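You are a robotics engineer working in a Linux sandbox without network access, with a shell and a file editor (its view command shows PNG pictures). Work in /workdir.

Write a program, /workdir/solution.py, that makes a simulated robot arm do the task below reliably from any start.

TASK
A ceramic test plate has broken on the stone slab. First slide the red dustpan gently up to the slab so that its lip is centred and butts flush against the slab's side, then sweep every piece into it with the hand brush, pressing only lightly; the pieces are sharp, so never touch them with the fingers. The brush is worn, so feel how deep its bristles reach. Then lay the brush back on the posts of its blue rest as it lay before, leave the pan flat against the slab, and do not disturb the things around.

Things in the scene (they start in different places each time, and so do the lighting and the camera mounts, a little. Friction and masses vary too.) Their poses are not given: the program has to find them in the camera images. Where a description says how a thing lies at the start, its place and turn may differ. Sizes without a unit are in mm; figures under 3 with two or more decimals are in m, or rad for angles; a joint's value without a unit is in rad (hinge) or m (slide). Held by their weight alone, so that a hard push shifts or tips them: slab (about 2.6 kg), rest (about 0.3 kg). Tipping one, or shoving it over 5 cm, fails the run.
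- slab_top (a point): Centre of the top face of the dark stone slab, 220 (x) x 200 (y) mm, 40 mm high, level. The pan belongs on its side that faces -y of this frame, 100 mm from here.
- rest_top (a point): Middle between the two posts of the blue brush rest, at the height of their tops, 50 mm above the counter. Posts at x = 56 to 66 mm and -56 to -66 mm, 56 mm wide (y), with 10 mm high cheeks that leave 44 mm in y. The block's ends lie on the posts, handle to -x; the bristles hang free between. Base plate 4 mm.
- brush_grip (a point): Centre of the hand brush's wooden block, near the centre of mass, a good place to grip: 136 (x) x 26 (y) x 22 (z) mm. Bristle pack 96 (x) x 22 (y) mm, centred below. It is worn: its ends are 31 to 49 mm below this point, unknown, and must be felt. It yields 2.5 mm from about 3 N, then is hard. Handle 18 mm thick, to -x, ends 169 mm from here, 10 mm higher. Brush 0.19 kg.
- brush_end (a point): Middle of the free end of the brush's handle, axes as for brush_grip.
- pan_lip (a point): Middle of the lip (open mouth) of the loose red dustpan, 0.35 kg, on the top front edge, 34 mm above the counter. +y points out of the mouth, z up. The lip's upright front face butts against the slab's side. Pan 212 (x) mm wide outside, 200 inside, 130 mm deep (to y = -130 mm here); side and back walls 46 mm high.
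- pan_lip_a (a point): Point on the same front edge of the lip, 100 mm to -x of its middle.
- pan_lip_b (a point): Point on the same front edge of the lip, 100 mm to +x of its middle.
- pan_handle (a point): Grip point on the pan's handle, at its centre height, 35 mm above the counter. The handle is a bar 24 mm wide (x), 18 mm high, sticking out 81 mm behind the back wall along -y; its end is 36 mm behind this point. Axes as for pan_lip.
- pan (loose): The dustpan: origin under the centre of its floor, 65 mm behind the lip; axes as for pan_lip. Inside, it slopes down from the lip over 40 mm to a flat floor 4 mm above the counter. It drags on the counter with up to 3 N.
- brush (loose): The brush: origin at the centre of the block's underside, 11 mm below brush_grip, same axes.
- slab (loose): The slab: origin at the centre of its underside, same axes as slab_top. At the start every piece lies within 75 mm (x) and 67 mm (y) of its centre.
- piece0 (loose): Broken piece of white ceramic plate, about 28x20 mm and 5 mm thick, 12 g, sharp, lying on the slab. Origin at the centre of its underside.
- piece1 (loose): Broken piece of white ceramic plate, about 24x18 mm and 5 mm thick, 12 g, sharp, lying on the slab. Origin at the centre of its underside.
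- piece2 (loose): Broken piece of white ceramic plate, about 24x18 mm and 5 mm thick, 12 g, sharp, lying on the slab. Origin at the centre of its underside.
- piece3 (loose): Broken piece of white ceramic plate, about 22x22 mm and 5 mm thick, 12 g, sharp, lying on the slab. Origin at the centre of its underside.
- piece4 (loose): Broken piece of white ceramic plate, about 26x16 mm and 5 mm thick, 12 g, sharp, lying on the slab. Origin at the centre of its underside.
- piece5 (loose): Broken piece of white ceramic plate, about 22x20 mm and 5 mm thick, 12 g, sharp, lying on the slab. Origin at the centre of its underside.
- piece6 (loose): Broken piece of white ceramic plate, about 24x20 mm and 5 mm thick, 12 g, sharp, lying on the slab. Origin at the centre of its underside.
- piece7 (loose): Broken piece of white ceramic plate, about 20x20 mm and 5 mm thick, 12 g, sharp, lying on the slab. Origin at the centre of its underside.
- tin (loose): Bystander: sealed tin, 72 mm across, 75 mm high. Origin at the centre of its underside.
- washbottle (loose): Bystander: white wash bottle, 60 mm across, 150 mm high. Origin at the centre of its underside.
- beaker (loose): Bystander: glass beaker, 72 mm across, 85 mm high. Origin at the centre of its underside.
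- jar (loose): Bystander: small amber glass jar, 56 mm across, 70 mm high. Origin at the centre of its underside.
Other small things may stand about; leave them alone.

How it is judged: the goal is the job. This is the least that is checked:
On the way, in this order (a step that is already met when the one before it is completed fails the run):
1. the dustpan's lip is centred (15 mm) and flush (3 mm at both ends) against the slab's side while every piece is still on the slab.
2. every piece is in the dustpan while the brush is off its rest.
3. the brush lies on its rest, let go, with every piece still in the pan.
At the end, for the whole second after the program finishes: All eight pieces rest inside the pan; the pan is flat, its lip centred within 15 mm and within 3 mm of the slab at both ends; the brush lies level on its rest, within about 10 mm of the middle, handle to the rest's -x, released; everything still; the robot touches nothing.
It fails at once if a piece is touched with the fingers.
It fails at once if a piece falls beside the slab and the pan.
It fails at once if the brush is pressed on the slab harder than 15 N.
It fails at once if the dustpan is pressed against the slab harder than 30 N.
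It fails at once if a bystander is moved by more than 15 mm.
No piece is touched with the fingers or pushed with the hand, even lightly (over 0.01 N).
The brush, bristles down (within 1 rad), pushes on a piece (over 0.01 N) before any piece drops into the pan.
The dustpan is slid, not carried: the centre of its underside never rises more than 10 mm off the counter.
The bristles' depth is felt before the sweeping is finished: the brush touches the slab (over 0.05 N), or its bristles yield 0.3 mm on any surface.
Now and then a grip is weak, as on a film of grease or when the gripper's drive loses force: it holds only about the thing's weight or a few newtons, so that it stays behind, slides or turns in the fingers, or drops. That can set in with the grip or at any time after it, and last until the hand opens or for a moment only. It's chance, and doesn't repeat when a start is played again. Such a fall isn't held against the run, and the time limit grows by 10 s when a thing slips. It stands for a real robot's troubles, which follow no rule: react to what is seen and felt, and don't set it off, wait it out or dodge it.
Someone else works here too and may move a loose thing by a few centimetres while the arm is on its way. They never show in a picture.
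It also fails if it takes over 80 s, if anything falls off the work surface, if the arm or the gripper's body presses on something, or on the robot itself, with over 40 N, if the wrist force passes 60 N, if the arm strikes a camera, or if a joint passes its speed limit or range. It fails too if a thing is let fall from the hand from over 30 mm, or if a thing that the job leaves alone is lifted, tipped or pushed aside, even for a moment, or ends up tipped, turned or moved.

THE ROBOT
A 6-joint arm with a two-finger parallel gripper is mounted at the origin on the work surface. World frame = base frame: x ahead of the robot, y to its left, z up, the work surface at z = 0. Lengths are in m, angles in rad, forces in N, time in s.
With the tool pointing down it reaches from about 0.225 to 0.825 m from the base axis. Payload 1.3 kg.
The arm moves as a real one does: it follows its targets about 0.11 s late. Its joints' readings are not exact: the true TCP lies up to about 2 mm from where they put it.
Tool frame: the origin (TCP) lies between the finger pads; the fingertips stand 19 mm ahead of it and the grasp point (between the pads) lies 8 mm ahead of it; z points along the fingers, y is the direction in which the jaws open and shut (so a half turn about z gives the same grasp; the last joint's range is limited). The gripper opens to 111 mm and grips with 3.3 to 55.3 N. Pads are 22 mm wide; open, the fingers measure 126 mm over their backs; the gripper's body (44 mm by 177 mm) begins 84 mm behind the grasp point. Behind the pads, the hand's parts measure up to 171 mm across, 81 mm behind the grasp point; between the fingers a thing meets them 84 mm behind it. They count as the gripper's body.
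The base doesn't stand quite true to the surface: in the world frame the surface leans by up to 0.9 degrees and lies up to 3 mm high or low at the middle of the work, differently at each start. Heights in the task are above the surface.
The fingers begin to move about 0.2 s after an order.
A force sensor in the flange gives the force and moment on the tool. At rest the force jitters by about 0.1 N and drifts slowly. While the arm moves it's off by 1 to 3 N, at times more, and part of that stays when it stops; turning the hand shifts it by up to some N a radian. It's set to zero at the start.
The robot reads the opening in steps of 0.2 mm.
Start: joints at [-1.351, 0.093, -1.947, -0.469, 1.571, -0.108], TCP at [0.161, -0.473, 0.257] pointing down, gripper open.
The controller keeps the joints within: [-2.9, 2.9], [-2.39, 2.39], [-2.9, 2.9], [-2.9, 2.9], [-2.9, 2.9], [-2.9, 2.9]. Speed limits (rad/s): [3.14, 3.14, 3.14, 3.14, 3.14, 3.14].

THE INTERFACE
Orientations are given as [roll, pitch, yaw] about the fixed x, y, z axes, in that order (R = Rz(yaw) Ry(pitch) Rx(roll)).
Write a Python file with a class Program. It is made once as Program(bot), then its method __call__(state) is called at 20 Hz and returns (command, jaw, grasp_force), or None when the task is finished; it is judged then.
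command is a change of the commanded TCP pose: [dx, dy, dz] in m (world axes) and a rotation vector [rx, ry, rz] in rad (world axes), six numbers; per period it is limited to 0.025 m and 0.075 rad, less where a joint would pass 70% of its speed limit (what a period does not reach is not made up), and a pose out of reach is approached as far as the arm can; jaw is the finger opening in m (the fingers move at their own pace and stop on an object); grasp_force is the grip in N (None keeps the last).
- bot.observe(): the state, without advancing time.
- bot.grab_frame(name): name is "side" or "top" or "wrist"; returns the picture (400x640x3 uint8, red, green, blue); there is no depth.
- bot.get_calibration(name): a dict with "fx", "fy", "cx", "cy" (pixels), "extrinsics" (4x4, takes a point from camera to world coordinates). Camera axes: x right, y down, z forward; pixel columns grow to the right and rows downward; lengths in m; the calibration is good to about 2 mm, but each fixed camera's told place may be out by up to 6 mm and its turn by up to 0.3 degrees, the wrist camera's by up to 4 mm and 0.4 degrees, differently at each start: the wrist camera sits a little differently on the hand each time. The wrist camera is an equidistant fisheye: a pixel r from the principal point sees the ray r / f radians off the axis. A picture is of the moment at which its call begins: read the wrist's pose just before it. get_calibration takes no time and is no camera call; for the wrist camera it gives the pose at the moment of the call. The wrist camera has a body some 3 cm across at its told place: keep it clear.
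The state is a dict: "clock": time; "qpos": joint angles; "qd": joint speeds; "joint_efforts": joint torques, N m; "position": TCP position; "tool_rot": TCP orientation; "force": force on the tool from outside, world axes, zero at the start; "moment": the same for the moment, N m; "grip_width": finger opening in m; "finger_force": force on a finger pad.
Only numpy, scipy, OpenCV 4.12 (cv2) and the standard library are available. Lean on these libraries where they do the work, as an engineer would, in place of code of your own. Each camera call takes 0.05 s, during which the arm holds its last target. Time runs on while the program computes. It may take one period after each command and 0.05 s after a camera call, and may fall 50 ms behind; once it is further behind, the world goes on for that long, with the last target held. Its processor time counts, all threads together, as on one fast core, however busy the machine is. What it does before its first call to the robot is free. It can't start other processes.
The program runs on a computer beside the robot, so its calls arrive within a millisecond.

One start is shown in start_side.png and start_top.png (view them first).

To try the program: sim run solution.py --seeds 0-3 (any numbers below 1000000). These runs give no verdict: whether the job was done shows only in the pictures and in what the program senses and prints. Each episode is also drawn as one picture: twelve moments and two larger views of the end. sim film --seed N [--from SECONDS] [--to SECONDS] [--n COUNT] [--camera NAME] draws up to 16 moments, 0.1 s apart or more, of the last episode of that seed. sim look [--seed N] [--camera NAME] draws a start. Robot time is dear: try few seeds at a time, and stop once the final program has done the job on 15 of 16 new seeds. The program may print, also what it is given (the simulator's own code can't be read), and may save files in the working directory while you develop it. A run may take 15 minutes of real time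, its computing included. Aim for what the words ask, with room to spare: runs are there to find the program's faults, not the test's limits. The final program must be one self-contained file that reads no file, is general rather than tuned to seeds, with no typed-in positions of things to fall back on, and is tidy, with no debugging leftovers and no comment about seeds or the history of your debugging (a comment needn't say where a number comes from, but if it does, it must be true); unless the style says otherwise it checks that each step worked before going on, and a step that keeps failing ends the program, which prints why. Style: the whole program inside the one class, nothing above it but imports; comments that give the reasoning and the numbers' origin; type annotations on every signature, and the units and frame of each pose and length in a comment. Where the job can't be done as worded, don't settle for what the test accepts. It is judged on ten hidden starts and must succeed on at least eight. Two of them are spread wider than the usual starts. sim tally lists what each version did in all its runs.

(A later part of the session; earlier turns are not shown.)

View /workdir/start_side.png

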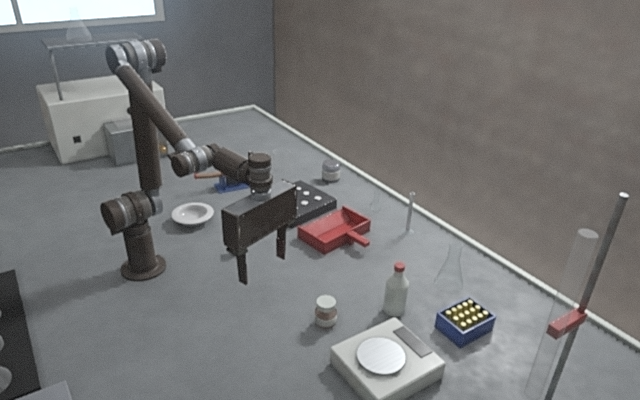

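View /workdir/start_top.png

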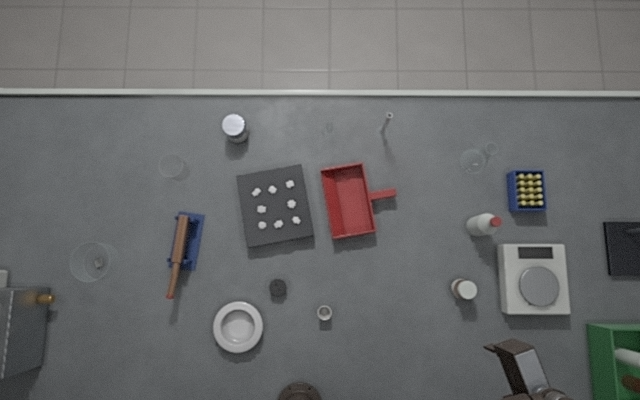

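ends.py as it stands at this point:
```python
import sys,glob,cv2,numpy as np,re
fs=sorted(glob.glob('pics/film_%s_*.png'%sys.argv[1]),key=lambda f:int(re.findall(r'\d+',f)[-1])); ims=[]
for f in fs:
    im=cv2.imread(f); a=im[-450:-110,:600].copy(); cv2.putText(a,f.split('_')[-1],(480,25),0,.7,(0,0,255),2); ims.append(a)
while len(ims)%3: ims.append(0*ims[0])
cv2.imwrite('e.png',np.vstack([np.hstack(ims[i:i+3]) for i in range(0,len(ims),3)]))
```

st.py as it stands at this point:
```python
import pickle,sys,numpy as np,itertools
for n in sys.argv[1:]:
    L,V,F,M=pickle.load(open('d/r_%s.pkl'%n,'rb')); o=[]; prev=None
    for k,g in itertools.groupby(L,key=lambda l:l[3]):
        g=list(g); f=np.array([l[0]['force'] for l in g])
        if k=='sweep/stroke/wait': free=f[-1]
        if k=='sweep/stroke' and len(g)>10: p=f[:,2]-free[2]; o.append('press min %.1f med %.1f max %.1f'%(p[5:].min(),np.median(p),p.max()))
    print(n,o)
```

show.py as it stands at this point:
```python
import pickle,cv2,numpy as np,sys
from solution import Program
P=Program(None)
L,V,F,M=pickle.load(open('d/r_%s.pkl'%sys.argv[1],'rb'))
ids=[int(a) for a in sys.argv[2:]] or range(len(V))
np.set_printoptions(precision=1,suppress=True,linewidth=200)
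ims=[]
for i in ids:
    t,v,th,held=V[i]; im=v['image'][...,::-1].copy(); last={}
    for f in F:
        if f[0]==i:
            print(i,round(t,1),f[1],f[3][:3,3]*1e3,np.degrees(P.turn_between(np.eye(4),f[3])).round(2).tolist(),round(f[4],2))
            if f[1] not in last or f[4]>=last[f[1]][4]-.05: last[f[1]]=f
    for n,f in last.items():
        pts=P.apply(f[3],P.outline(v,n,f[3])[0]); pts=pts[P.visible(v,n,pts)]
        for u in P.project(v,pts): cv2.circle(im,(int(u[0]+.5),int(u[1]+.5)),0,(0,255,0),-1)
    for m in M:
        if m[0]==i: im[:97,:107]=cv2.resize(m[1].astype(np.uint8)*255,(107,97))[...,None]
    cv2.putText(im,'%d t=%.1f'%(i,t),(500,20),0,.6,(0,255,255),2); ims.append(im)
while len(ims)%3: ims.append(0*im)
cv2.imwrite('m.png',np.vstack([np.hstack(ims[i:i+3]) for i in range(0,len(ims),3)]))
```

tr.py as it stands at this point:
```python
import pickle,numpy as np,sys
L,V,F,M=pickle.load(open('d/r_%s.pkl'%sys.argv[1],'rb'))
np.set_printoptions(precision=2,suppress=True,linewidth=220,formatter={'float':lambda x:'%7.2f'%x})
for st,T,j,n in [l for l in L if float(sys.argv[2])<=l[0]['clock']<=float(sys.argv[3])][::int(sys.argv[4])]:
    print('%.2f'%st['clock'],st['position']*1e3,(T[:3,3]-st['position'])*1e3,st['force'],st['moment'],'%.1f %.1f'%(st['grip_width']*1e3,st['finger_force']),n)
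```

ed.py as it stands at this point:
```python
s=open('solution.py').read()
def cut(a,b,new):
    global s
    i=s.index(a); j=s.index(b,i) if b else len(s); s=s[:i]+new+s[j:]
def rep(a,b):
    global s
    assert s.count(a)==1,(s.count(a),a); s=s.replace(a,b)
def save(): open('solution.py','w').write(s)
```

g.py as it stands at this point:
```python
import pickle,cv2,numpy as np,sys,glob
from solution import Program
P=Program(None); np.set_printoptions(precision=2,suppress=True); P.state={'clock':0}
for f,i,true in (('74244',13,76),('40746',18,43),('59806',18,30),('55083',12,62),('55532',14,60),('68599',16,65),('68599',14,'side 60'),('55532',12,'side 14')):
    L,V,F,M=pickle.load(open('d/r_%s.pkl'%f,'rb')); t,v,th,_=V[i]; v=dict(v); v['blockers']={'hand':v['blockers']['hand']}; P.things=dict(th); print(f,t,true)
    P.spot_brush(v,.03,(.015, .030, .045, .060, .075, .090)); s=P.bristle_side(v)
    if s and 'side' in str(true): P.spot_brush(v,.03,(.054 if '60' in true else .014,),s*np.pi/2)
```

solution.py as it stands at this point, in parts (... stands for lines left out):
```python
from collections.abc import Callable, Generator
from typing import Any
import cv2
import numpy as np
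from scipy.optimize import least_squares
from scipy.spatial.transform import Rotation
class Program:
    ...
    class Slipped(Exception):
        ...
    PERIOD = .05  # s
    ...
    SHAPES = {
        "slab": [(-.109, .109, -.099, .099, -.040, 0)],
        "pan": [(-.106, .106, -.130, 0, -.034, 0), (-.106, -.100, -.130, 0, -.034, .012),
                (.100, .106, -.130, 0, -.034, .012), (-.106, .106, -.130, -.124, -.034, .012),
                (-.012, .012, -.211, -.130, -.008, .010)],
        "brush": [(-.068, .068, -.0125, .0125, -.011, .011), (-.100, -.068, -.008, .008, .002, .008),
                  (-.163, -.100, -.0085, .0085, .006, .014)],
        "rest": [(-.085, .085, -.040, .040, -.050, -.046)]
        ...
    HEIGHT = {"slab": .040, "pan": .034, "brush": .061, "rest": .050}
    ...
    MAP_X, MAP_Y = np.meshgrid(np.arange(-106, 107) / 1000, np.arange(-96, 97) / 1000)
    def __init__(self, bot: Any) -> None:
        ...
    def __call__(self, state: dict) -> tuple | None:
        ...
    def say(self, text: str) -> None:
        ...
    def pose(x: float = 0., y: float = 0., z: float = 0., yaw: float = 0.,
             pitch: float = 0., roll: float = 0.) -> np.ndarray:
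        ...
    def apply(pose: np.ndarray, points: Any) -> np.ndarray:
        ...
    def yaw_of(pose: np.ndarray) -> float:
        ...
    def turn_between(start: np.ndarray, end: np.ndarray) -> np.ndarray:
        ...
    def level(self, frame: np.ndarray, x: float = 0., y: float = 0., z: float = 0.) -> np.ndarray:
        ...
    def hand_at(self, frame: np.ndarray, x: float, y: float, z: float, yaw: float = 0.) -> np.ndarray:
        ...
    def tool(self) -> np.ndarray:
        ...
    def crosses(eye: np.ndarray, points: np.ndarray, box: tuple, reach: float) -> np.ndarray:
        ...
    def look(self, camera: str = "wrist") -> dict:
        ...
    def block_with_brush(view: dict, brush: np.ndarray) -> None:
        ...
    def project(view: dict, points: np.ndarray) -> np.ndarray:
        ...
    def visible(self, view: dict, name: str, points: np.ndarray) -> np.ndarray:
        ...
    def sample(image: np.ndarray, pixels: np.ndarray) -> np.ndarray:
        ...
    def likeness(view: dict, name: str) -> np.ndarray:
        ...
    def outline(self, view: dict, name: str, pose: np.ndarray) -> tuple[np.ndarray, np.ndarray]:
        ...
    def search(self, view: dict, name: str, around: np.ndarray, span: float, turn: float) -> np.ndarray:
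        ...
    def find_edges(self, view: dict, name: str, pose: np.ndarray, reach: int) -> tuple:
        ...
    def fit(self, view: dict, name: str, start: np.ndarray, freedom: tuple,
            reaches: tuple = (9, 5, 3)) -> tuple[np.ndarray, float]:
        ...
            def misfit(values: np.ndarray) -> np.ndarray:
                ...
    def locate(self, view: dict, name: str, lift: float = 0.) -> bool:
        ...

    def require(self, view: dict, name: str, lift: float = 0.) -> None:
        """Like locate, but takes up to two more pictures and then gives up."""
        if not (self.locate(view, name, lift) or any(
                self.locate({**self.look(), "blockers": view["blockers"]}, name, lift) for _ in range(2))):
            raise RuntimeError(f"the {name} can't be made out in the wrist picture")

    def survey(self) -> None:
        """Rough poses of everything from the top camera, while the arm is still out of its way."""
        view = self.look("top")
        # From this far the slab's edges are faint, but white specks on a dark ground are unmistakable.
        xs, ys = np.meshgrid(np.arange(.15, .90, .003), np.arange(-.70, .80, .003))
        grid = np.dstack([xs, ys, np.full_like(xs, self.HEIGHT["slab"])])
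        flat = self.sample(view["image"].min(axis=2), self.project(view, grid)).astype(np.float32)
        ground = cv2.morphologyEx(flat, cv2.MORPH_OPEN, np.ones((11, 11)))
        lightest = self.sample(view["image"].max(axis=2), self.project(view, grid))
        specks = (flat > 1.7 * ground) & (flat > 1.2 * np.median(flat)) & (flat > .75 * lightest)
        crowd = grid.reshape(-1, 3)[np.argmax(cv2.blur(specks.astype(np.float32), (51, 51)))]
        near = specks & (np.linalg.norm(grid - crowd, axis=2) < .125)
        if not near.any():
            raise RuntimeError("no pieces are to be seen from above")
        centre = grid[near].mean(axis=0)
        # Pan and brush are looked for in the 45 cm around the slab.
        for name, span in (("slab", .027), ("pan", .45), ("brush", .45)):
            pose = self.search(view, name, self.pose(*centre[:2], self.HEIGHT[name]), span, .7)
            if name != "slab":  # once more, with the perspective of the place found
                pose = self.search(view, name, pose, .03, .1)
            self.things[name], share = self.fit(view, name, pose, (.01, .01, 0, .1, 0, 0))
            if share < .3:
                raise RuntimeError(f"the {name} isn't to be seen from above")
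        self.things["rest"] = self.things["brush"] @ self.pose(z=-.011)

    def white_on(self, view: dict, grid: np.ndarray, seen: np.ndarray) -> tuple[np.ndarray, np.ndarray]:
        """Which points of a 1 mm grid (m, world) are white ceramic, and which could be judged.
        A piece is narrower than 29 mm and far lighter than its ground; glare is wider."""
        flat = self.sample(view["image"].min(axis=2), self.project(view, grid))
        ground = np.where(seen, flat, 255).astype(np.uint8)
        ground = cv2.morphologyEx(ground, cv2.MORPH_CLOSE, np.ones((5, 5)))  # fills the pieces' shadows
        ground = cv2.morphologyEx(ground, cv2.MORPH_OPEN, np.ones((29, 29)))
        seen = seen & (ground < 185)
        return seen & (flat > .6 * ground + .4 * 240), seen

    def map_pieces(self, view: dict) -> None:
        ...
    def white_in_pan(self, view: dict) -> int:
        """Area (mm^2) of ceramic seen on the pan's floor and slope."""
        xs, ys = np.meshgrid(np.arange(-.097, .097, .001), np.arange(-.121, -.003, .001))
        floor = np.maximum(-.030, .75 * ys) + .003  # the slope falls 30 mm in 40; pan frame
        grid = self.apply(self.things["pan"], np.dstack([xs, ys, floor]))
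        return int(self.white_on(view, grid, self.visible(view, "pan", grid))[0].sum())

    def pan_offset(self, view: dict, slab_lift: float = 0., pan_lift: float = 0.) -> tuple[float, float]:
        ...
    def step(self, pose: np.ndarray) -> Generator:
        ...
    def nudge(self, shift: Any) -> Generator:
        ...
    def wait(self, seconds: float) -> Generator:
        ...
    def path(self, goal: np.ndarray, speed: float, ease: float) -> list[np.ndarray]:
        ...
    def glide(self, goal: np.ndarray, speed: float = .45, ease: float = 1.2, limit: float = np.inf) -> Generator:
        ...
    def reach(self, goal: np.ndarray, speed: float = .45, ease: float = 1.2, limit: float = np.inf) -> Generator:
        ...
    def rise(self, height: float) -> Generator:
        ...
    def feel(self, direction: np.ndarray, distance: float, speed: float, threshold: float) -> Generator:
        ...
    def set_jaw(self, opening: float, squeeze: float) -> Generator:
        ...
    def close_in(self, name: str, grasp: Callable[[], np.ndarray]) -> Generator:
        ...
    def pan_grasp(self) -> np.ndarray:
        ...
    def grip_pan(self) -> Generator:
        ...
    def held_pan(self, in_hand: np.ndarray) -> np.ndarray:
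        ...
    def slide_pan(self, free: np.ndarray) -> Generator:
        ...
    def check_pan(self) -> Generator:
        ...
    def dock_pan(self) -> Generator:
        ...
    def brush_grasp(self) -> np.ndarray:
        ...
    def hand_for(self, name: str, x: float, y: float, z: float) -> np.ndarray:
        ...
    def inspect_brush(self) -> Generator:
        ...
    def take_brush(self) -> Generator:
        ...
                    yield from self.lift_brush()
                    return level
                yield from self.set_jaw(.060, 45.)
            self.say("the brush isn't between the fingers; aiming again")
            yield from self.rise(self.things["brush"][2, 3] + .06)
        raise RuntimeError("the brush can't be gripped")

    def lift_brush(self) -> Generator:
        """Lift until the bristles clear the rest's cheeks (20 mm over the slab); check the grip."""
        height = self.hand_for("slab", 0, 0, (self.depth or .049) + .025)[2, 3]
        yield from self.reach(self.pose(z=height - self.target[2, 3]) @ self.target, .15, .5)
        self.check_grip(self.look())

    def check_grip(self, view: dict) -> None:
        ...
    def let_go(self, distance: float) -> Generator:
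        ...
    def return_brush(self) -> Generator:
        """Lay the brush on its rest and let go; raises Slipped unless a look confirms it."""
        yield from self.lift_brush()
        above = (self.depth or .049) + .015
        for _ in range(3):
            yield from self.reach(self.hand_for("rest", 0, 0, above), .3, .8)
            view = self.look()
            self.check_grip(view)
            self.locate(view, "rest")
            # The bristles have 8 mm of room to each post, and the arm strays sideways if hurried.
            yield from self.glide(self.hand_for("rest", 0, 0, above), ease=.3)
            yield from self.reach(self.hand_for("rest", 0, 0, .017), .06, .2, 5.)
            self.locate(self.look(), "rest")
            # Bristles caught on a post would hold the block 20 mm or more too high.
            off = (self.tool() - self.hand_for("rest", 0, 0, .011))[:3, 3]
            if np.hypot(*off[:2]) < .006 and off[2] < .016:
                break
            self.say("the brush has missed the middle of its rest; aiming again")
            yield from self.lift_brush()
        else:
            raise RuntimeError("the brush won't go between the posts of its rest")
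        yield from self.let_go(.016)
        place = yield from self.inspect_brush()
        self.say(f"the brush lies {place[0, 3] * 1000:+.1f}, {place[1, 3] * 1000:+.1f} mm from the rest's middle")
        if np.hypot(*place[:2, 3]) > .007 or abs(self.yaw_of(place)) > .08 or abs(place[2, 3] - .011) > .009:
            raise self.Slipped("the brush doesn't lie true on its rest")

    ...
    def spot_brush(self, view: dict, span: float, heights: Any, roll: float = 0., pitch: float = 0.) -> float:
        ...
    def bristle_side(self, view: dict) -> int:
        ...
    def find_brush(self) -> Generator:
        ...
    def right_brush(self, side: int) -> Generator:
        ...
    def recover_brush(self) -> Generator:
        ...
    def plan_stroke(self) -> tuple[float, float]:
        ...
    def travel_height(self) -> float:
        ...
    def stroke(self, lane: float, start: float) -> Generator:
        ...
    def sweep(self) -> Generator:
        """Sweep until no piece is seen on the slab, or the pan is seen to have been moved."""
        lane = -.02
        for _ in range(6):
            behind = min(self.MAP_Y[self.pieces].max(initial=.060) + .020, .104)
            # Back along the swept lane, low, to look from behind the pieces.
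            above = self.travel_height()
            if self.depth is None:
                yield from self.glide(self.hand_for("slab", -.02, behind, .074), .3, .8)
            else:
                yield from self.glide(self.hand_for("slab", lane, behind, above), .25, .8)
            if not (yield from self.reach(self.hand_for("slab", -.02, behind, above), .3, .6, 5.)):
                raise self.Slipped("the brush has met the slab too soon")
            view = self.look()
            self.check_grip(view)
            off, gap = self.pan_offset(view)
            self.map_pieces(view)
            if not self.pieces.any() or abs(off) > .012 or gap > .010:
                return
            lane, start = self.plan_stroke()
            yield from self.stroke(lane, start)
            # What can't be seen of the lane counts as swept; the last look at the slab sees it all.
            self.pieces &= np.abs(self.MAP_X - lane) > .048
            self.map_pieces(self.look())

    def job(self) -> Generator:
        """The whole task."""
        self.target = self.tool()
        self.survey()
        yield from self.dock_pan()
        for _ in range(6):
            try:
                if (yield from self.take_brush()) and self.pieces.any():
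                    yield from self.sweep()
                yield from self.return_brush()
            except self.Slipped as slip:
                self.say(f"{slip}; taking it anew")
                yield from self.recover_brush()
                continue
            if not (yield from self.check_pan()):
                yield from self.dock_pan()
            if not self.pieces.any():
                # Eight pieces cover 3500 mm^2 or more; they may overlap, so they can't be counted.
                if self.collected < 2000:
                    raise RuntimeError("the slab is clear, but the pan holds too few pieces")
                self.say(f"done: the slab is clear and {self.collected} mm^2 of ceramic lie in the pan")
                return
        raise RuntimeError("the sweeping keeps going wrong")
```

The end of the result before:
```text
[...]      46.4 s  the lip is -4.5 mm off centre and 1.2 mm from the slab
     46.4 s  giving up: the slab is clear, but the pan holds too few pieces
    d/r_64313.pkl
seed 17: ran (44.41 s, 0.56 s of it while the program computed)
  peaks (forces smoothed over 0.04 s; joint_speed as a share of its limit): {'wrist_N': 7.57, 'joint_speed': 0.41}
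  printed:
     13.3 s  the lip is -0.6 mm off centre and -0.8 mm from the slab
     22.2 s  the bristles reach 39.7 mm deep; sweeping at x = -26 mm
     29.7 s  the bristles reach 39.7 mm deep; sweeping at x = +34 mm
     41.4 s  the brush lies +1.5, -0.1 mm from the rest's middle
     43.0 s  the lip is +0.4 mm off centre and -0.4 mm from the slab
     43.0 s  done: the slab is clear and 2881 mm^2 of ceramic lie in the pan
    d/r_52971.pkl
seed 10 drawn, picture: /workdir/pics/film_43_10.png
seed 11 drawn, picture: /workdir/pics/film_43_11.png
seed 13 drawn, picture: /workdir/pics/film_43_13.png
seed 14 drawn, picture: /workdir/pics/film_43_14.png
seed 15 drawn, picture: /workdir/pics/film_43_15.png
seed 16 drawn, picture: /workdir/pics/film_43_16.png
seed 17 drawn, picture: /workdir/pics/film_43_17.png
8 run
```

```bash
cd /workdir; python3 ends.py 43; python3 st.py 65259 52496 58626 44001 60523 64313 52971; python3 show.py 33241 0; cp m.png m1.png; python3 show.py 60523 3 4 5; cp m.png m2.png; python3 show.py 64313 4 6 20; python3 -c "
import cv2,numpy as np
cv2.imwrite('m.png',np.vstack([cv2.imread(f) for f in ('m1.png','m2.png','m.png')]))"; python3 tr.py 60523 6.3 9 3;python3 tr.py 64313 8.3 11 3
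```

View /workdir/m.png

View /workdir/e.png

```text
65259 ['press min 0.6 med 2.8 max 4.2', 'press min 0.7 med 3.0 max 3.9']
52496 ['press min 1.2 med 3.1 max 4.1', 'press min 1.6 med 3.1 max 5.3']
58626 ['press min 0.8 med 3.0 max 5.8', 'press min 0.9 med 2.8 max 3.8']
44001 ['press min -0.2 med 3.6 max 4.7', 'press min 1.3 med 3.3 max 4.9']
60523 ['press min 0.5 med 2.4 max 4.6', 'press min 0.0 med 2.2 max 3.7']
64313 ['press min -0.5 med 2.6 max 4.4', 'press min 1.7 med 2.9 max 4.9']
52971 ['press min -0.0 med 2.9 max 5.1', 'press min -0.2 med 3.1 max 5.3']
0 0.0 slab [217.7 111.5  40. ] [0.0, 0.0, -44.13] 0.25
3 5.7 pan [ 518.  -130.8   32.7] [0.0, 0.0, -14.71] 0.84
3 5.7 pan [ 518.1 -130.8   32.7] [0.0, 0.0, -14.71] 0.8
3 5.7 pan [ 518.2 -130.8   32.7] [0.0, 0.0, -14.76] 0.8
4 6.5 pan [ 520.7 -130.5   32.1] [-0.19, 0.1, -14.46] 0.59
5 8.2 pan [523.4 -56.2  30.4] [0.09, -0.15, -10.64] 0.96
4 6.6 pan [ 575.5 -200.6   39.7] [-0.13, 0.07, 6.64] 0.93
6 13.5 slab [587.5 -12.   40.7] [0.0, 0.0, -3.85] 0.84
6 13.5 slab [587.5 -12.   40.7] [0.0, 0.0, -3.85] 0.84
6 13.5 slab [587.5 -12.   40.7] [0.0, 0.0, -3.85] 0.84
6 13.5 pan [ 576.5 -113.2   38.5] [0.0, 0.0, -3.73] 0.97
20 46.4 slab [587.5 -12.8  40.7] [0.0, 0.0, -3.59] 0.72
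20 46.4 slab [587.5 -12.8  40.7] [0.0, 0.0, -3.56] 0.7
20 46.4 slab [587.5 -12.8  40.7] [0.0, 0.0, -3.6] 0.67
20 46.4 pan [ 576.7 -113.1   38.9] [0.0, 0.0, -3.82] 0.96
6.30 [ 474.04 -299.59   41.87] [  -0.11    0.72   -0.17] [   0.60   -0.62    0.76] [   0.03    0.02    0.00] 39.2 0.0 dock_pan/grip_pan/set_jaw/wait
6.45 [ 473.39 -299.98   41.68] [   0.53    1.13   -0.10] [   0.99   -0.59    0.47] [  -0.02   -0.02    0.02] 23.8 19.9 dock_pan/slide_pan
6.65 [ 473.38 -300.06   41.60] [   0.76    2.39   -0.25] [   0.03   -0.43    1.81] [   0.09    0.13    0.05] 23.8 14.9 dock_pan/slide_pan
6.80 [ 473.03 -300.08   41.42] [   1.89    6.71   -0.11] [   0.79   -0.70    1.48] [   0.01    0.02    0.06] 23.8 14.6 dock_pan/slide_pan
6.95 [ 472.49 -297.66   40.41] [   3.88   12.31    0.83] [   1.11   -1.29    1.55] [  -0.10   -0.06    0.02] 23.8 14.6 dock_pan/slide_pan
7.10 [ 472.35 -290.99   38.26] [   6.05   16.77    3.14] [   0.06   -2.22    4.06] [  -0.23    0.05   -0.07] 23.8 20.0 dock_pan/slide_pan
7.25 [ 476.21 -276.63   38.42] [   4.54   15.30    3.02] [   0.99   -2.42    1.66] [  -0.27    0.00    0.02] 23.8 20.0 dock_pan/slide_pan
7.40 [ 479.36 -261.02   38.60] [   3.73   12.59    2.22] [   0.96   -1.55   -0.78] [  -0.28   -0.05   -0.01] 23.8 20.0 dock_pan/slide_pan
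7.55 [ 482.18 -247.51   38.75] [   2.93   10.21    1.26] [   0.38   -1.04   -0.24] [  -0.28    0.06    0.00] 23.8 20.0 dock_pan/slide_pan
7.70 [ 484.91 -236.31   38.90] [   1.66    7.02    0.27] [   0.61   -1.10   -0.85] [  -0.20    0.24   -0.00] 23.8 20.0 dock_pan/slide_pan
7.85 [ 487.56 -227.34   39.04] [  -0.21    2.35   -0.28] [   1.26   -2.30    1.26] [  -0.18    0.43    0.07] 23.8 20.0 dock_pan/slide_pan
8.00 [ 488.74 -223.10   39.08] [  -1.18   -0.70   -0.52] [   0.46   -0.81    1.31] [  -0.11    0.47    0.06] 23.8 20.0 dock_pan/slide_pan
8.15 [ 488.54 -223.34   39.14] [  -0.97   -0.44   -0.61] [   0.48   -1.41    1.74] [  -0.12    0.51    0.08] 23.8 20.0 dock_pan/slide_pan/wait
8.35 [ 488.40 -223.51   39.14] [  -0.83   -0.27   -0.61] [   0.67   -1.40    2.10] [  -0.14    0.50    0.08] 23.8 20.0 dock_pan/set_jaw/wait
8.50 [ 488.33 -223.62   39.14] [  -0.76   -0.16   -0.62] [   0.94   -1.56    2.03] [  -0.15    0.50    0.08] 23.8 20.0 dock_pan/set_jaw/wait
8.65 [ 489.34 -220.98   38.87] [  -1.77   -2.80   -0.35] [   0.66   -0.15    0.58] [   0.03    0.00    0.02] 41.2 0.0 dock_pan/set_jaw/wait
8.80 [ 489.18 -221.42   38.83] [  -1.61   -2.37   -0.30] [   1.13   -1.06    0.31] [  -0.01    0.01    0.04] 58.6 0.0 dock_pan/set_jaw/wait
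8.95 [ 488.54 -222.62   38.82] [  -0.97   -1.17    2.69] [   0.74   -0.40    0.16] [   0.02    0.03    0.01] 60.0 0.0 dock_pan/rise/glide
8.32 [ 569.60 -292.69   48.99] [  -0.53    1.96   -0.55] [  -1.55   -0.16   -2.18] [  -0.11    0.25    0.03] 23.8 20.0 dock_pan/slide_pan
8.47 [ 569.04 -291.05   48.76] [  -0.10    0.72   -1.14] [  -2.28   -0.49   -1.05] [  -0.04    0.53    0.14] 23.8 20.0 dock_pan/slide_pan
8.62 [ 569.03 -290.95   48.76] [  -0.08    0.62   -1.14] [  -2.26   -0.31    0.21] [   0.08    0.70    0.16] 23.8 20.0 dock_pan/slide_pan/wait
8.82 [ 569.44 -290.11   48.62] [  -0.42    0.97   -1.00] [  -1.15   -0.70   -1.41] [  -0.07    0.28    0.07] 24.0 9.0 dock_pan/slide_pan/feel/nudge
8.97 [ 569.69 -289.16   48.54] [  -0.58    1.23   -0.92] [  -1.32   -0.77   -0.60] [  -0.07    0.33    0.08] 24.0 9.0 dock_pan/slide_pan/feel/nudge
9.12 [ 569.91 -288.21   48.51] [  -0.72    1.47   -0.89] [  -1.61   -0.84    0.69] [  -0.11    0.34    0.06] 24.0 9.0 dock_pan/slide_pan/feel/nudge
9.28 [ 570.08 -287.37   48.50] [  -0.82    1.82   -0.88] [  -1.50   -1.28    1.75] [  -0.13    0.35    0.06] 24.0 9.0 dock_pan/slide_pan/feel/nudge
9.43 [ 570.07 -286.20   48.51] [  -0.72    1.85   -0.89] [  -1.40   -1.13    2.34] [  -0.16    0.32    0.06] 24.0 9.0 dock_pan/slide_pan/feel/nudge
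9.57 [ 570.06 -285.29   48.48] [  -0.63    2.15   -0.86] [  -0.27   -2.93    1.52] [  -0.41    0.06    0.06] 24.0 9.0 dock_pan/slide_pan/feel/nudge
9.72 [ 569.66 -285.06   48.49] [  -0.23    1.84   -0.87] [  -0.66   -3.63    1.64] [  -0.62    0.05    0.10] 24.0 9.0 dock_pan/slide_pan/feel/nudge
9.88 [ 569.44 -284.87   48.46] [   0.17   -0.81    0.26] [  -0.55   -3.97    2.40] [  -0.61    0.12    0.08] 24.0 9.0 dock_pan/slide_pan/nudge
10.03 [ 569.27 -284.75   48.45] [   0.68   -3.56    1.72] [  -0.18   -4.38    3.32] [  -0.74   -0.09    0.04] 24.0 9.0 dock_pan/slide_pan/nudge
10.18 [ 569.33 -284.77   48.44] [   0.61   -3.55    1.73] [  -2.20   -2.52    2.90] [  -0.57    0.12    0.01] 24.0 9.0 dock_pan/set_jaw/wait
10.32 [ 570.27 -281.53   47.29] [  -0.33   -6.79    2.88] [  -1.19   -0.20    0.03] [   0.01    0.05    0.05] 27.5 0.0 dock_pan/set_jaw/wait
10.47 [ 572.21 -279.57   48.08] [  -2.26   -8.74    2.09] [  -0.87    0.55    0.09] [   0.02    0.04    0.02] 48.9 0.0 dock_pan/set_jaw/wait
10.62 [ 572.12 -281.09   48.64] [  -2.18   -7.22    1.53] [  -1.00   -0.03    0.43] [   0.04    0.02    0.02] 59.4 0.0 dock_pan/set_jaw/wait
10.78 [ 569.20 -287.50   49.01] [   0.74   -0.82    9.52] [  -1.11    0.31   -0.04] [   0.03    0.04    0.02] 60.0 0.0 dock_pan/check_pan/rise/glide
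10.93 [ 567.01 -292.18   58.69] [   2.94    3.86   22.95] [  -2.03    0.53   -0.32] [   0.05    0.06    0.02] 60.0 0.0 dock_pan/check_pan/rise/glide
```

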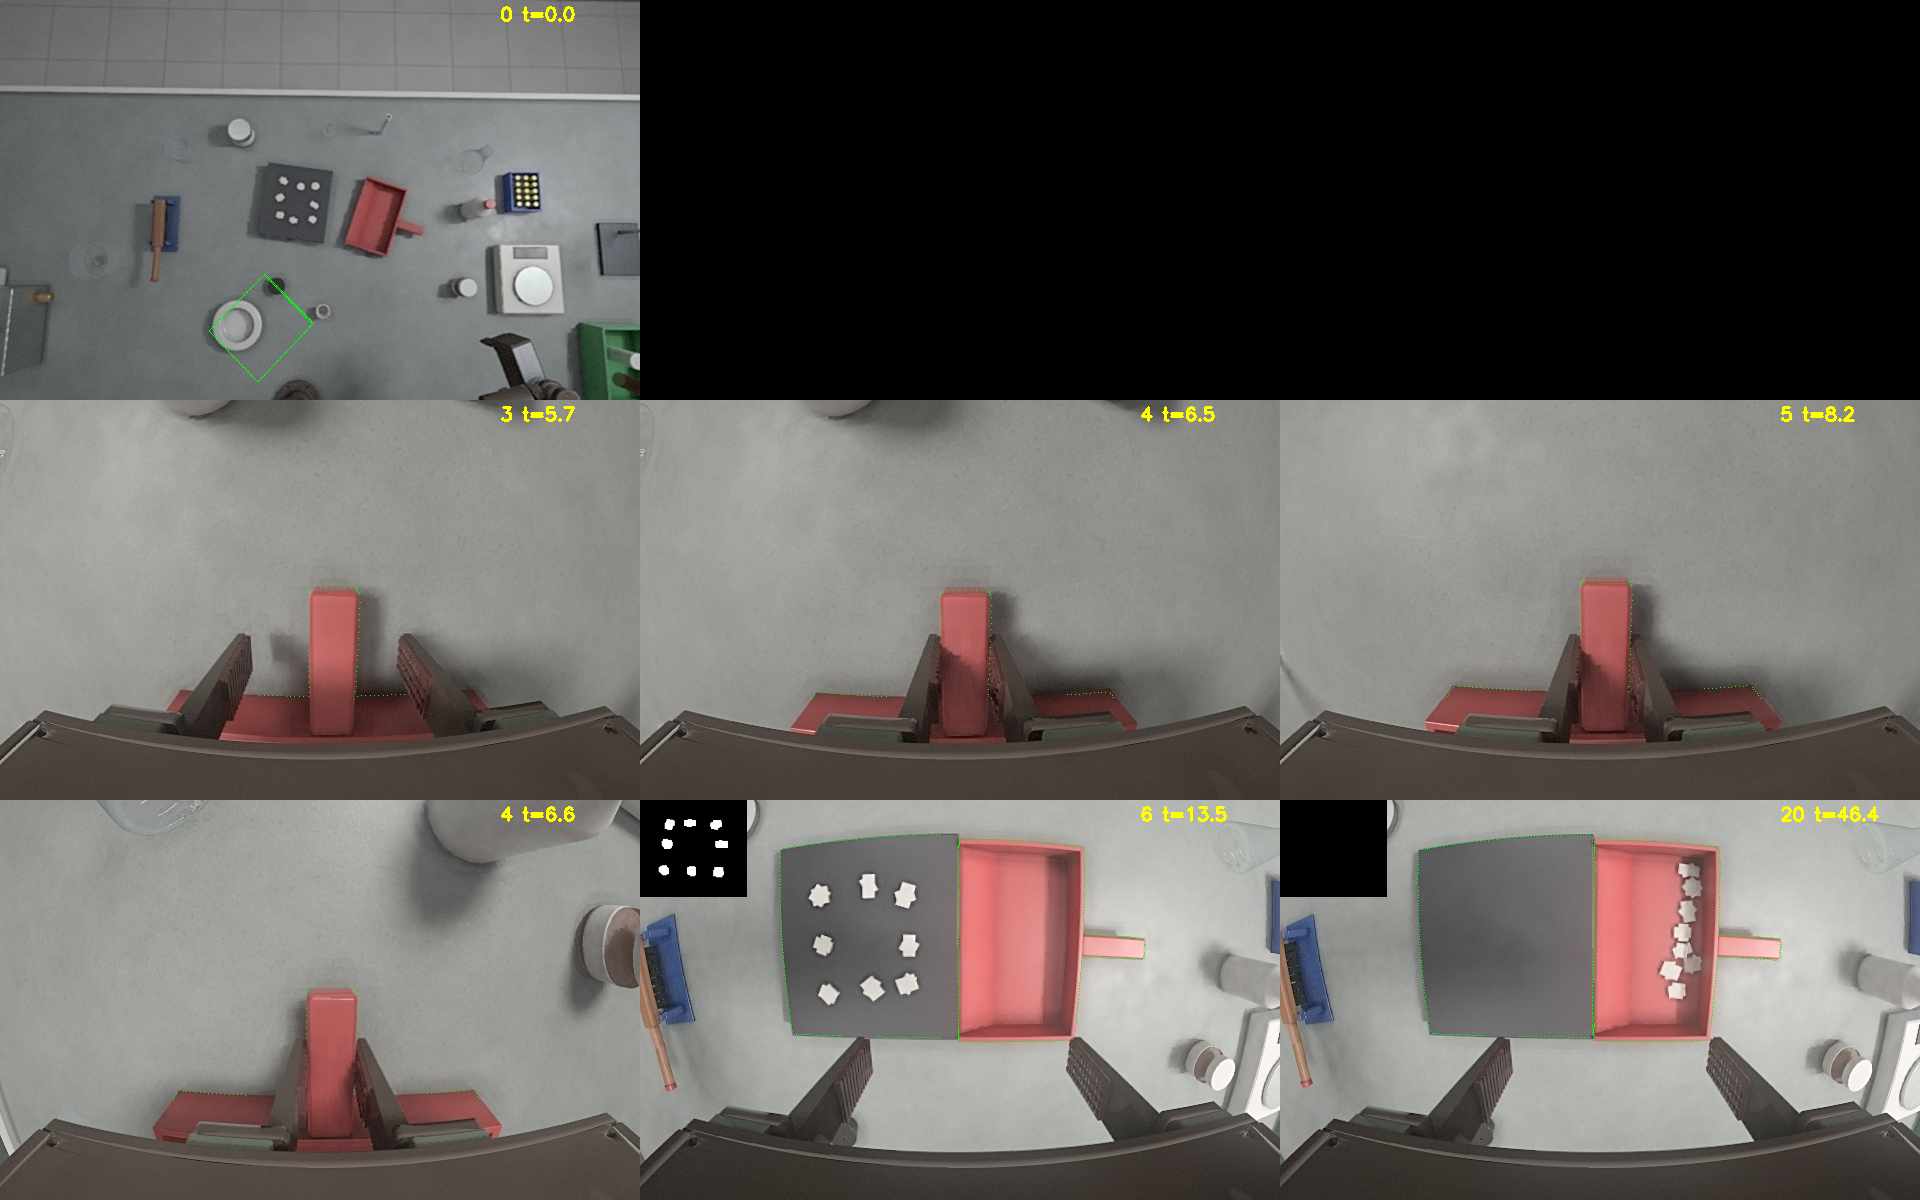

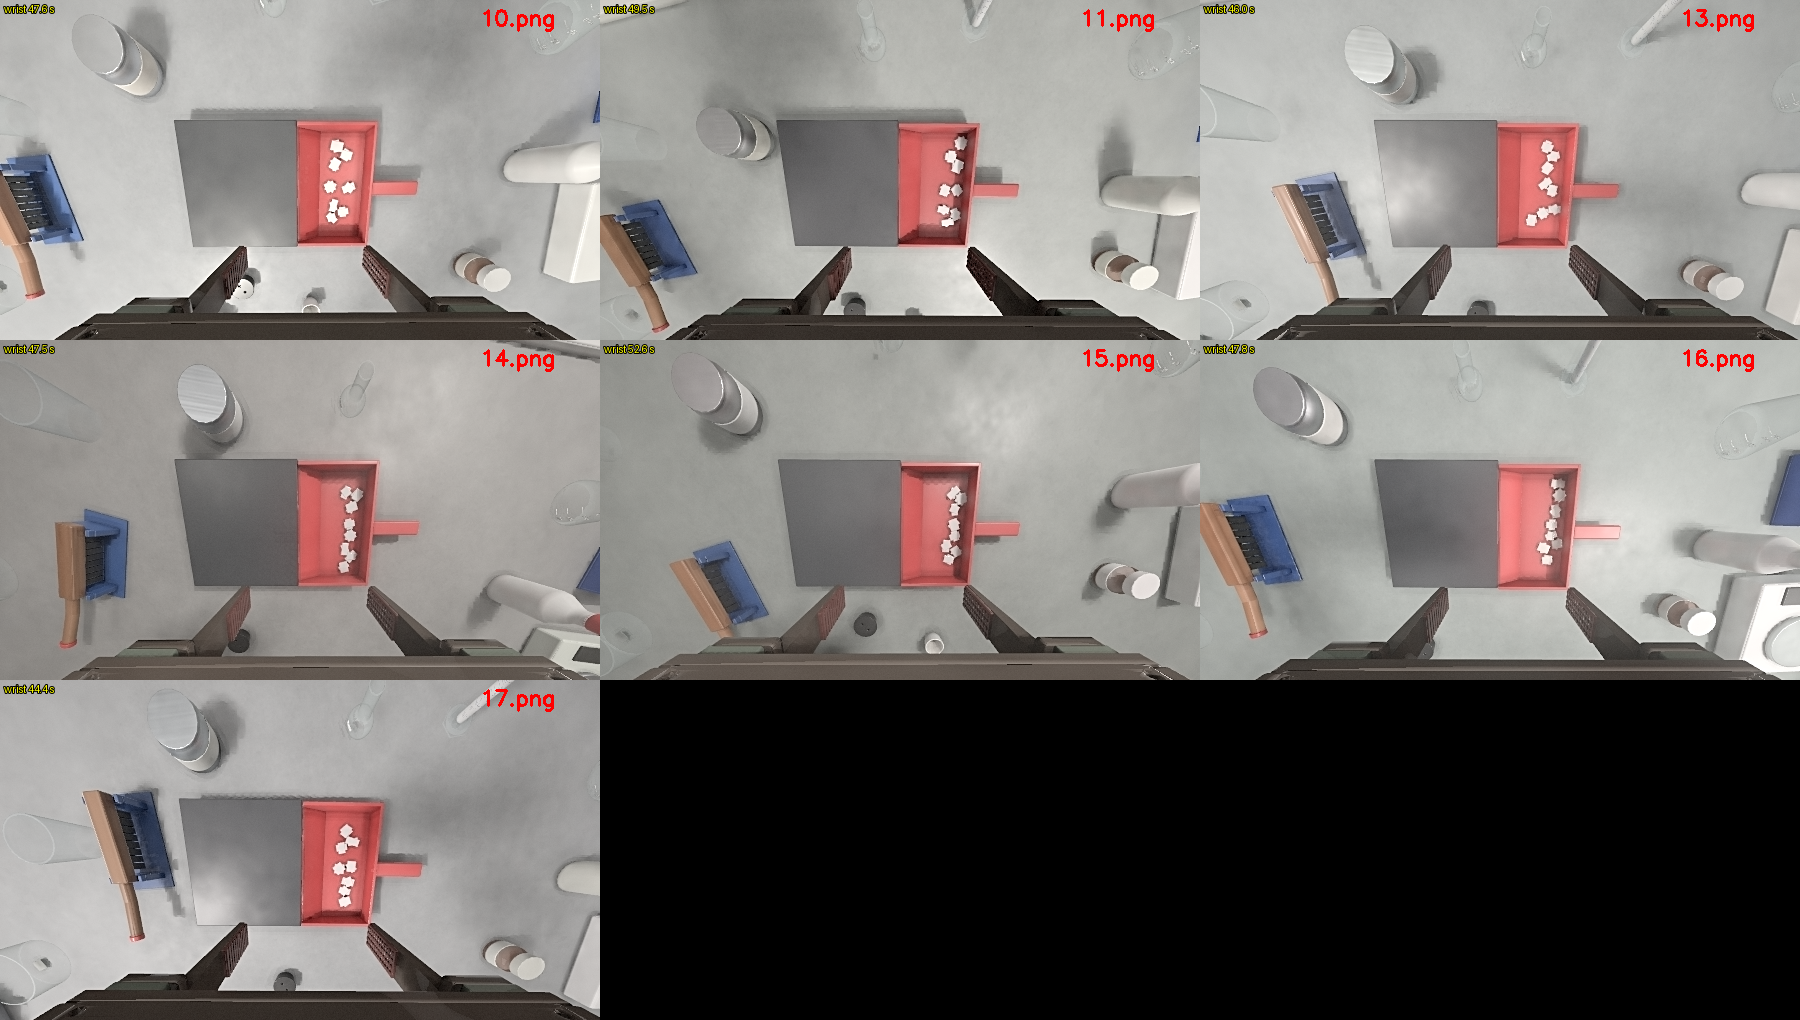

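```bash
cd /workdir; python3 - <<'E'
from ed import *
cut('''        # From this far the slab's edges''','''        self.things["rest"] = self.things["brush"] @ self.pose(z=-.011)

    def white_on''','''        self.things["slab"], share = max((self.find_from_above(view, "slab", centre, .027)
                                          for centre in self.crowds_of_specks(view)), key=lambda found: found[1])
        shares = {"slab": share}
        for name in ("pan", "brush"):  # anywhere in the 55 cm around the slab
            self.things[name], shares[name] = self.find_from_above(view, name, self.things["slab"][:2, 3], .55)
        if min(shares.values()) < .35:
            raise RuntimeError(f"the {min(shares, key=shares.get)} isn't to be seen from above")
''')
rep('''    def survey(self)''','''    def crowds_of_specks(self, view: dict) -> list[np.ndarray]:
        """Centres (m, world x and y) of the two densest crowds of white specks on a dark ground
        within the arm's reach. From the top camera they mark the slab better than its edges do."""
        xs, ys = np.meshgrid(np.arange(.15, .90, .003), np.arange(-.70, .80, .003))
        grid = np.dstack([xs, ys, np.full_like(xs, self.HEIGHT["slab"])])
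        colours = self.sample(view["image"], self.project(view, grid)).astype(np.float32)
        flat = colours.min(axis=2)
        ground = cv2.medianBlur(flat.astype(np.uint8), 25)  # 75 mm across
        specks = (flat > 1.7 * ground) & (flat > .75 * colours.max(axis=2)) & (ground < np.median(flat))
        centres = []
        while specks.any() and len(centres) < 2:
            densest = grid.reshape(-1, 3)[np.argmax(cv2.blur(specks.astype(np.float32), (51, 51)))]
            crowd = specks & (np.linalg.norm(grid - densest, axis=2) < .125)
            centres.append(grid[crowd].mean(axis=0)[:2])
            specks &= ~crowd
        if not centres:
            raise RuntimeError("no pieces are to be seen from above")
        return centres

    def find_from_above(self, view: dict, name: str, centre: np.ndarray, span: float) -> tuple[np.ndarray, float]:
        """A thing's pose within `span` (m) of `centre` (m, world x and y), and how well it fits."""
        pose = self.search(view, name, self.pose(*centre, self.HEIGHT[name]), span, .7)
        pose = self.search(view, name, pose, .018, .1)  # again, with the perspective of that place
        return self.fit(view, name, pose, (.01, .01, 0, .1, 0, 0))

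    def survey(self)''')
rep("return seen & (flat > .6 * ground + .4 * 240), seen","return seen & (flat > np.minimum(.6 * ground + .4 * 240, 1.8 * ground + 15)), seen")
rep('''        return int(self.white_on(view, grid, self.visible(view, "pan", grid))[0].sum())''','''        colours = self.sample(view["image"], self.project(view, grid))
        # Even in the shade, ceramic is told from the red pan by its want of colour.
        return int(np.sum((colours.min(axis=2) > .8 * colours.max(axis=2)) & self.visible(view, "pan", grid)))''')
rep('''                # Eight pieces cover 3500 mm^2 or more; they may overlap, so they can't be counted.
                if self.collected < 2000:''','''                # The pieces touch and overlap in the pan, so they are judged by area (about 3000 mm^2).
                if self.collected < 1800:''')
cut('    def lift_brush','        yield from self.reach(self.pose(z=height - self.target[2, 3]) @ self.target, .15','''    def carry_height(self) -> float:
        """Height of brush_grip over the slab's top (m) on the way between rest and slab: as low
        as is safe, in case it drops. The bristles must clear the rest's cheeks (60 mm), or the
        tin and beaker (up to 85 mm) if there is room for one of them in between."""
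        apart = np.linalg.norm((self.things["rest"] - self.things["slab"])[:2, 3])
        obstacle = .085 if apart > .100 + .072 + .040 else .060
        return obstacle + .005 - self.HEIGHT["slab"] + (self.depth or .049)

    def lift_brush(self) -> Generator:
        """Lift the brush to where it can be carried, and check the grip."""
        height = self.hand_for("slab", 0, 0, self.carry_height())[2, 3]
''')
rep("@ self.target, .15, .5)","@ self.target, .2, .5)")
rep('self.hand_for("slab", -.02, behind, .074)','self.hand_for("slab", -.02, behind, self.carry_height())')
rep("above = (self.depth or .049) + .015\n","above = self.carry_height() - .010  # the rest's top is 10 mm above the slab's\n")
save()
E
cat > g.py <<'E'
import pickle,cv2,numpy as np,sys,glob,time
from solution import Program
P=Program(None); np.set_printoptions(precision=1,suppress=True,linewidth=200); fit=P.fit; sh=[]
def ff(*a): r=fit(*a); sh.append(round(r[1],2)); return r
P.fit=ff
for f in sorted(glob.glob('d/r_*')):
    L,V,F,M=pickle.load(open(f,'rb'))
    P.look=lambda c:dict(V[0][1]); sh.clear(); t=time.process_time(); P.survey(); print(f,[(T[:2,3]*1e3).round().tolist() for T in P.things.values()],sh,round(time.process_time()-t,2))
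    for i,m,_ in M:
        t,v0,th,held=V[i]
        if held is not None: continue
        o=[]
        for ls in (0,.005):
            sh.clear();P.things={k:x.copy() for k,x in th.items()}; v=dict(v0); v['blockers']={'hand':v['blockers']['hand']}; P.look=lambda:dict(v)
            P.pan_offset(v,ls,.005)
            e=P.apply(np.linalg.inv(P.things["slab"]) @ P.things["pan"], [(-.1, 0, 0), (.1, 0, 0)])
            o+=[np.array([e[:,0].mean(),*(-.1-e[:,1]),P.things['slab'][2,3],P.things['pan'][2,3]])*1e3,list(sh)]
        print('    ',i,*o,P.white_in_pan(v))
E
python3 g.py
```

```text
d/r_33241.pkl [[579.0, 18.0], [561.0, -163.0], [510.0, 411.0], [510.0, 411.0]] [0.75, 0.27, 0.98, 0.94] 1.64
d/r_44001.pkl [[583.0, 76.0], [608.0, -91.0], [477.0, 360.0], [477.0, 360.0]] [0.92, 0.36, 0.98, 0.79] 1.46
     6 [-1.1 -0.4  0.3 40.7 34.9] [1.0, 1.0] [-1.1 -1.1 -0.6 41.7 34.8] [1.0, 1.0] 0
     20 [-0.9 -0.5 -0.6 40.7 34.8] [0.99, 0.99] [-0.9 -0.8 -1.  41.7 34.8] [0.99, 0.99] 2874
d/r_52496.pkl [[594.0, 15.0], [558.0, -134.0], [556.0, 435.0], [556.0, 435.0]] [0.93, 0.42, 1.0, 0.86] 1.26
     6 [-1.5 -1.3 -1.3 37.2 29.3] [0.99, 1.0] [-1.5 -1.2 -1.3 37.1 29.3] [0.99, 1.0] 0
     20 [-1.5 -1.6 -1.3 37.2 29.4] [0.99, 1.0] [-1.5 -1.6 -1.3 37.1 29.4] [0.99, 1.0] 2912
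d/r_52971.pkl [[587.0, 124.0], [557.0, -51.0], [635.0, 328.0], [635.0, 328.0]] [0.74, 0.34, 0.99, 0.83] 1.37
     6 [-0.6 -1.  -0.8 44.8 38.8] [0.94, 0.98] [-0.7 -1.3 -0.8 46.4 38.7] [0.96, 0.98] 0
     20 [ 0.4 -0.4 -0.9 44.8 38.1] [0.85, 0.64, 0.99] [-3.8 -1.9 -1.4 50.6 37.8] [0.84, 0.95, 0.98] 2863
d/r_58626.pkl [[620.0, 100.0], [598.0, -55.0], [578.0, 341.0], [578.0, 341.0]] [0.93, 0.5, 0.98, 0.73] 1.36
     6 [-3.  -0.1  0.3 39.1 35.3] [0.83, 0.82, 0.82, 1.0] [-2.5 -0.7 -0.7 42.8 35.3] [0.98, 1.0] 0
     20 [-3.  -0.2 -0.1 39.1 35.9] [0.8, 0.8, 0.8, 1.0] [-2.5 -1.  -0.9 42.8 35.9] [1.0, 1.0] 2741
d/r_60523.pkl [[539.0, 53.0], [514.0, -128.0], [465.0, 330.0], [465.0, 330.0]] [0.97, 0.44, 0.97, 0.85] 1.37
     11 [-1.7 -1.1 -1.4 41.4 32.3] [0.96, 0.89, 0.9] [-1.5 -1.1 -1.8 43.5 32.3] [0.99, 0.89, 0.9] 0
     25 [-1.9 -1.3 -1.5 41.4 32.7] [0.9, 0.9, 0.93] [-1.4 -1.2 -2.1 43.8 32.7] [0.95, 0.93] 2847
d/r_64313.pkl [[585.0, -20.0], [571.0, -211.0], [574.0, 343.0], [574.0, 343.0]] [0.96, 0.26, 0.99, 0.88] 1.58
     6 [-4.2  2.   1.5 40.7 38.5] [0.84, 0.84, 0.84, 0.97] [-3.6 -1.3 -1.  44.8 38.8] [0.94, 0.98] 0
     20 [-4.5  0.4  1.2 40.7 38.9] [0.72, 0.7, 0.67, 0.96] [-4.  -1.2 -0.9 45.  38.7] [0.94, 0.95] 2894
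d/r_65259.pkl [[539.0, 15.0], [503.0, -163.0], [566.0, 420.0], [566.0, 420.0]] [0.5, 0.45, 0.99, 0.8] 1.54
     6 [ 0.2  0.3 -0.7 39.8 32.9] [0.95, 0.99] [ 0.3 -0.5 -1.3 41.7 32.9] [1.0, 0.99] 0
     20 [ 0.1  0.7 -0.5 39.8 32.6] [0.99, 1.0] [ 0.   0.3 -0.9 41.  32.6] [1.0, 1.0] 2905
```

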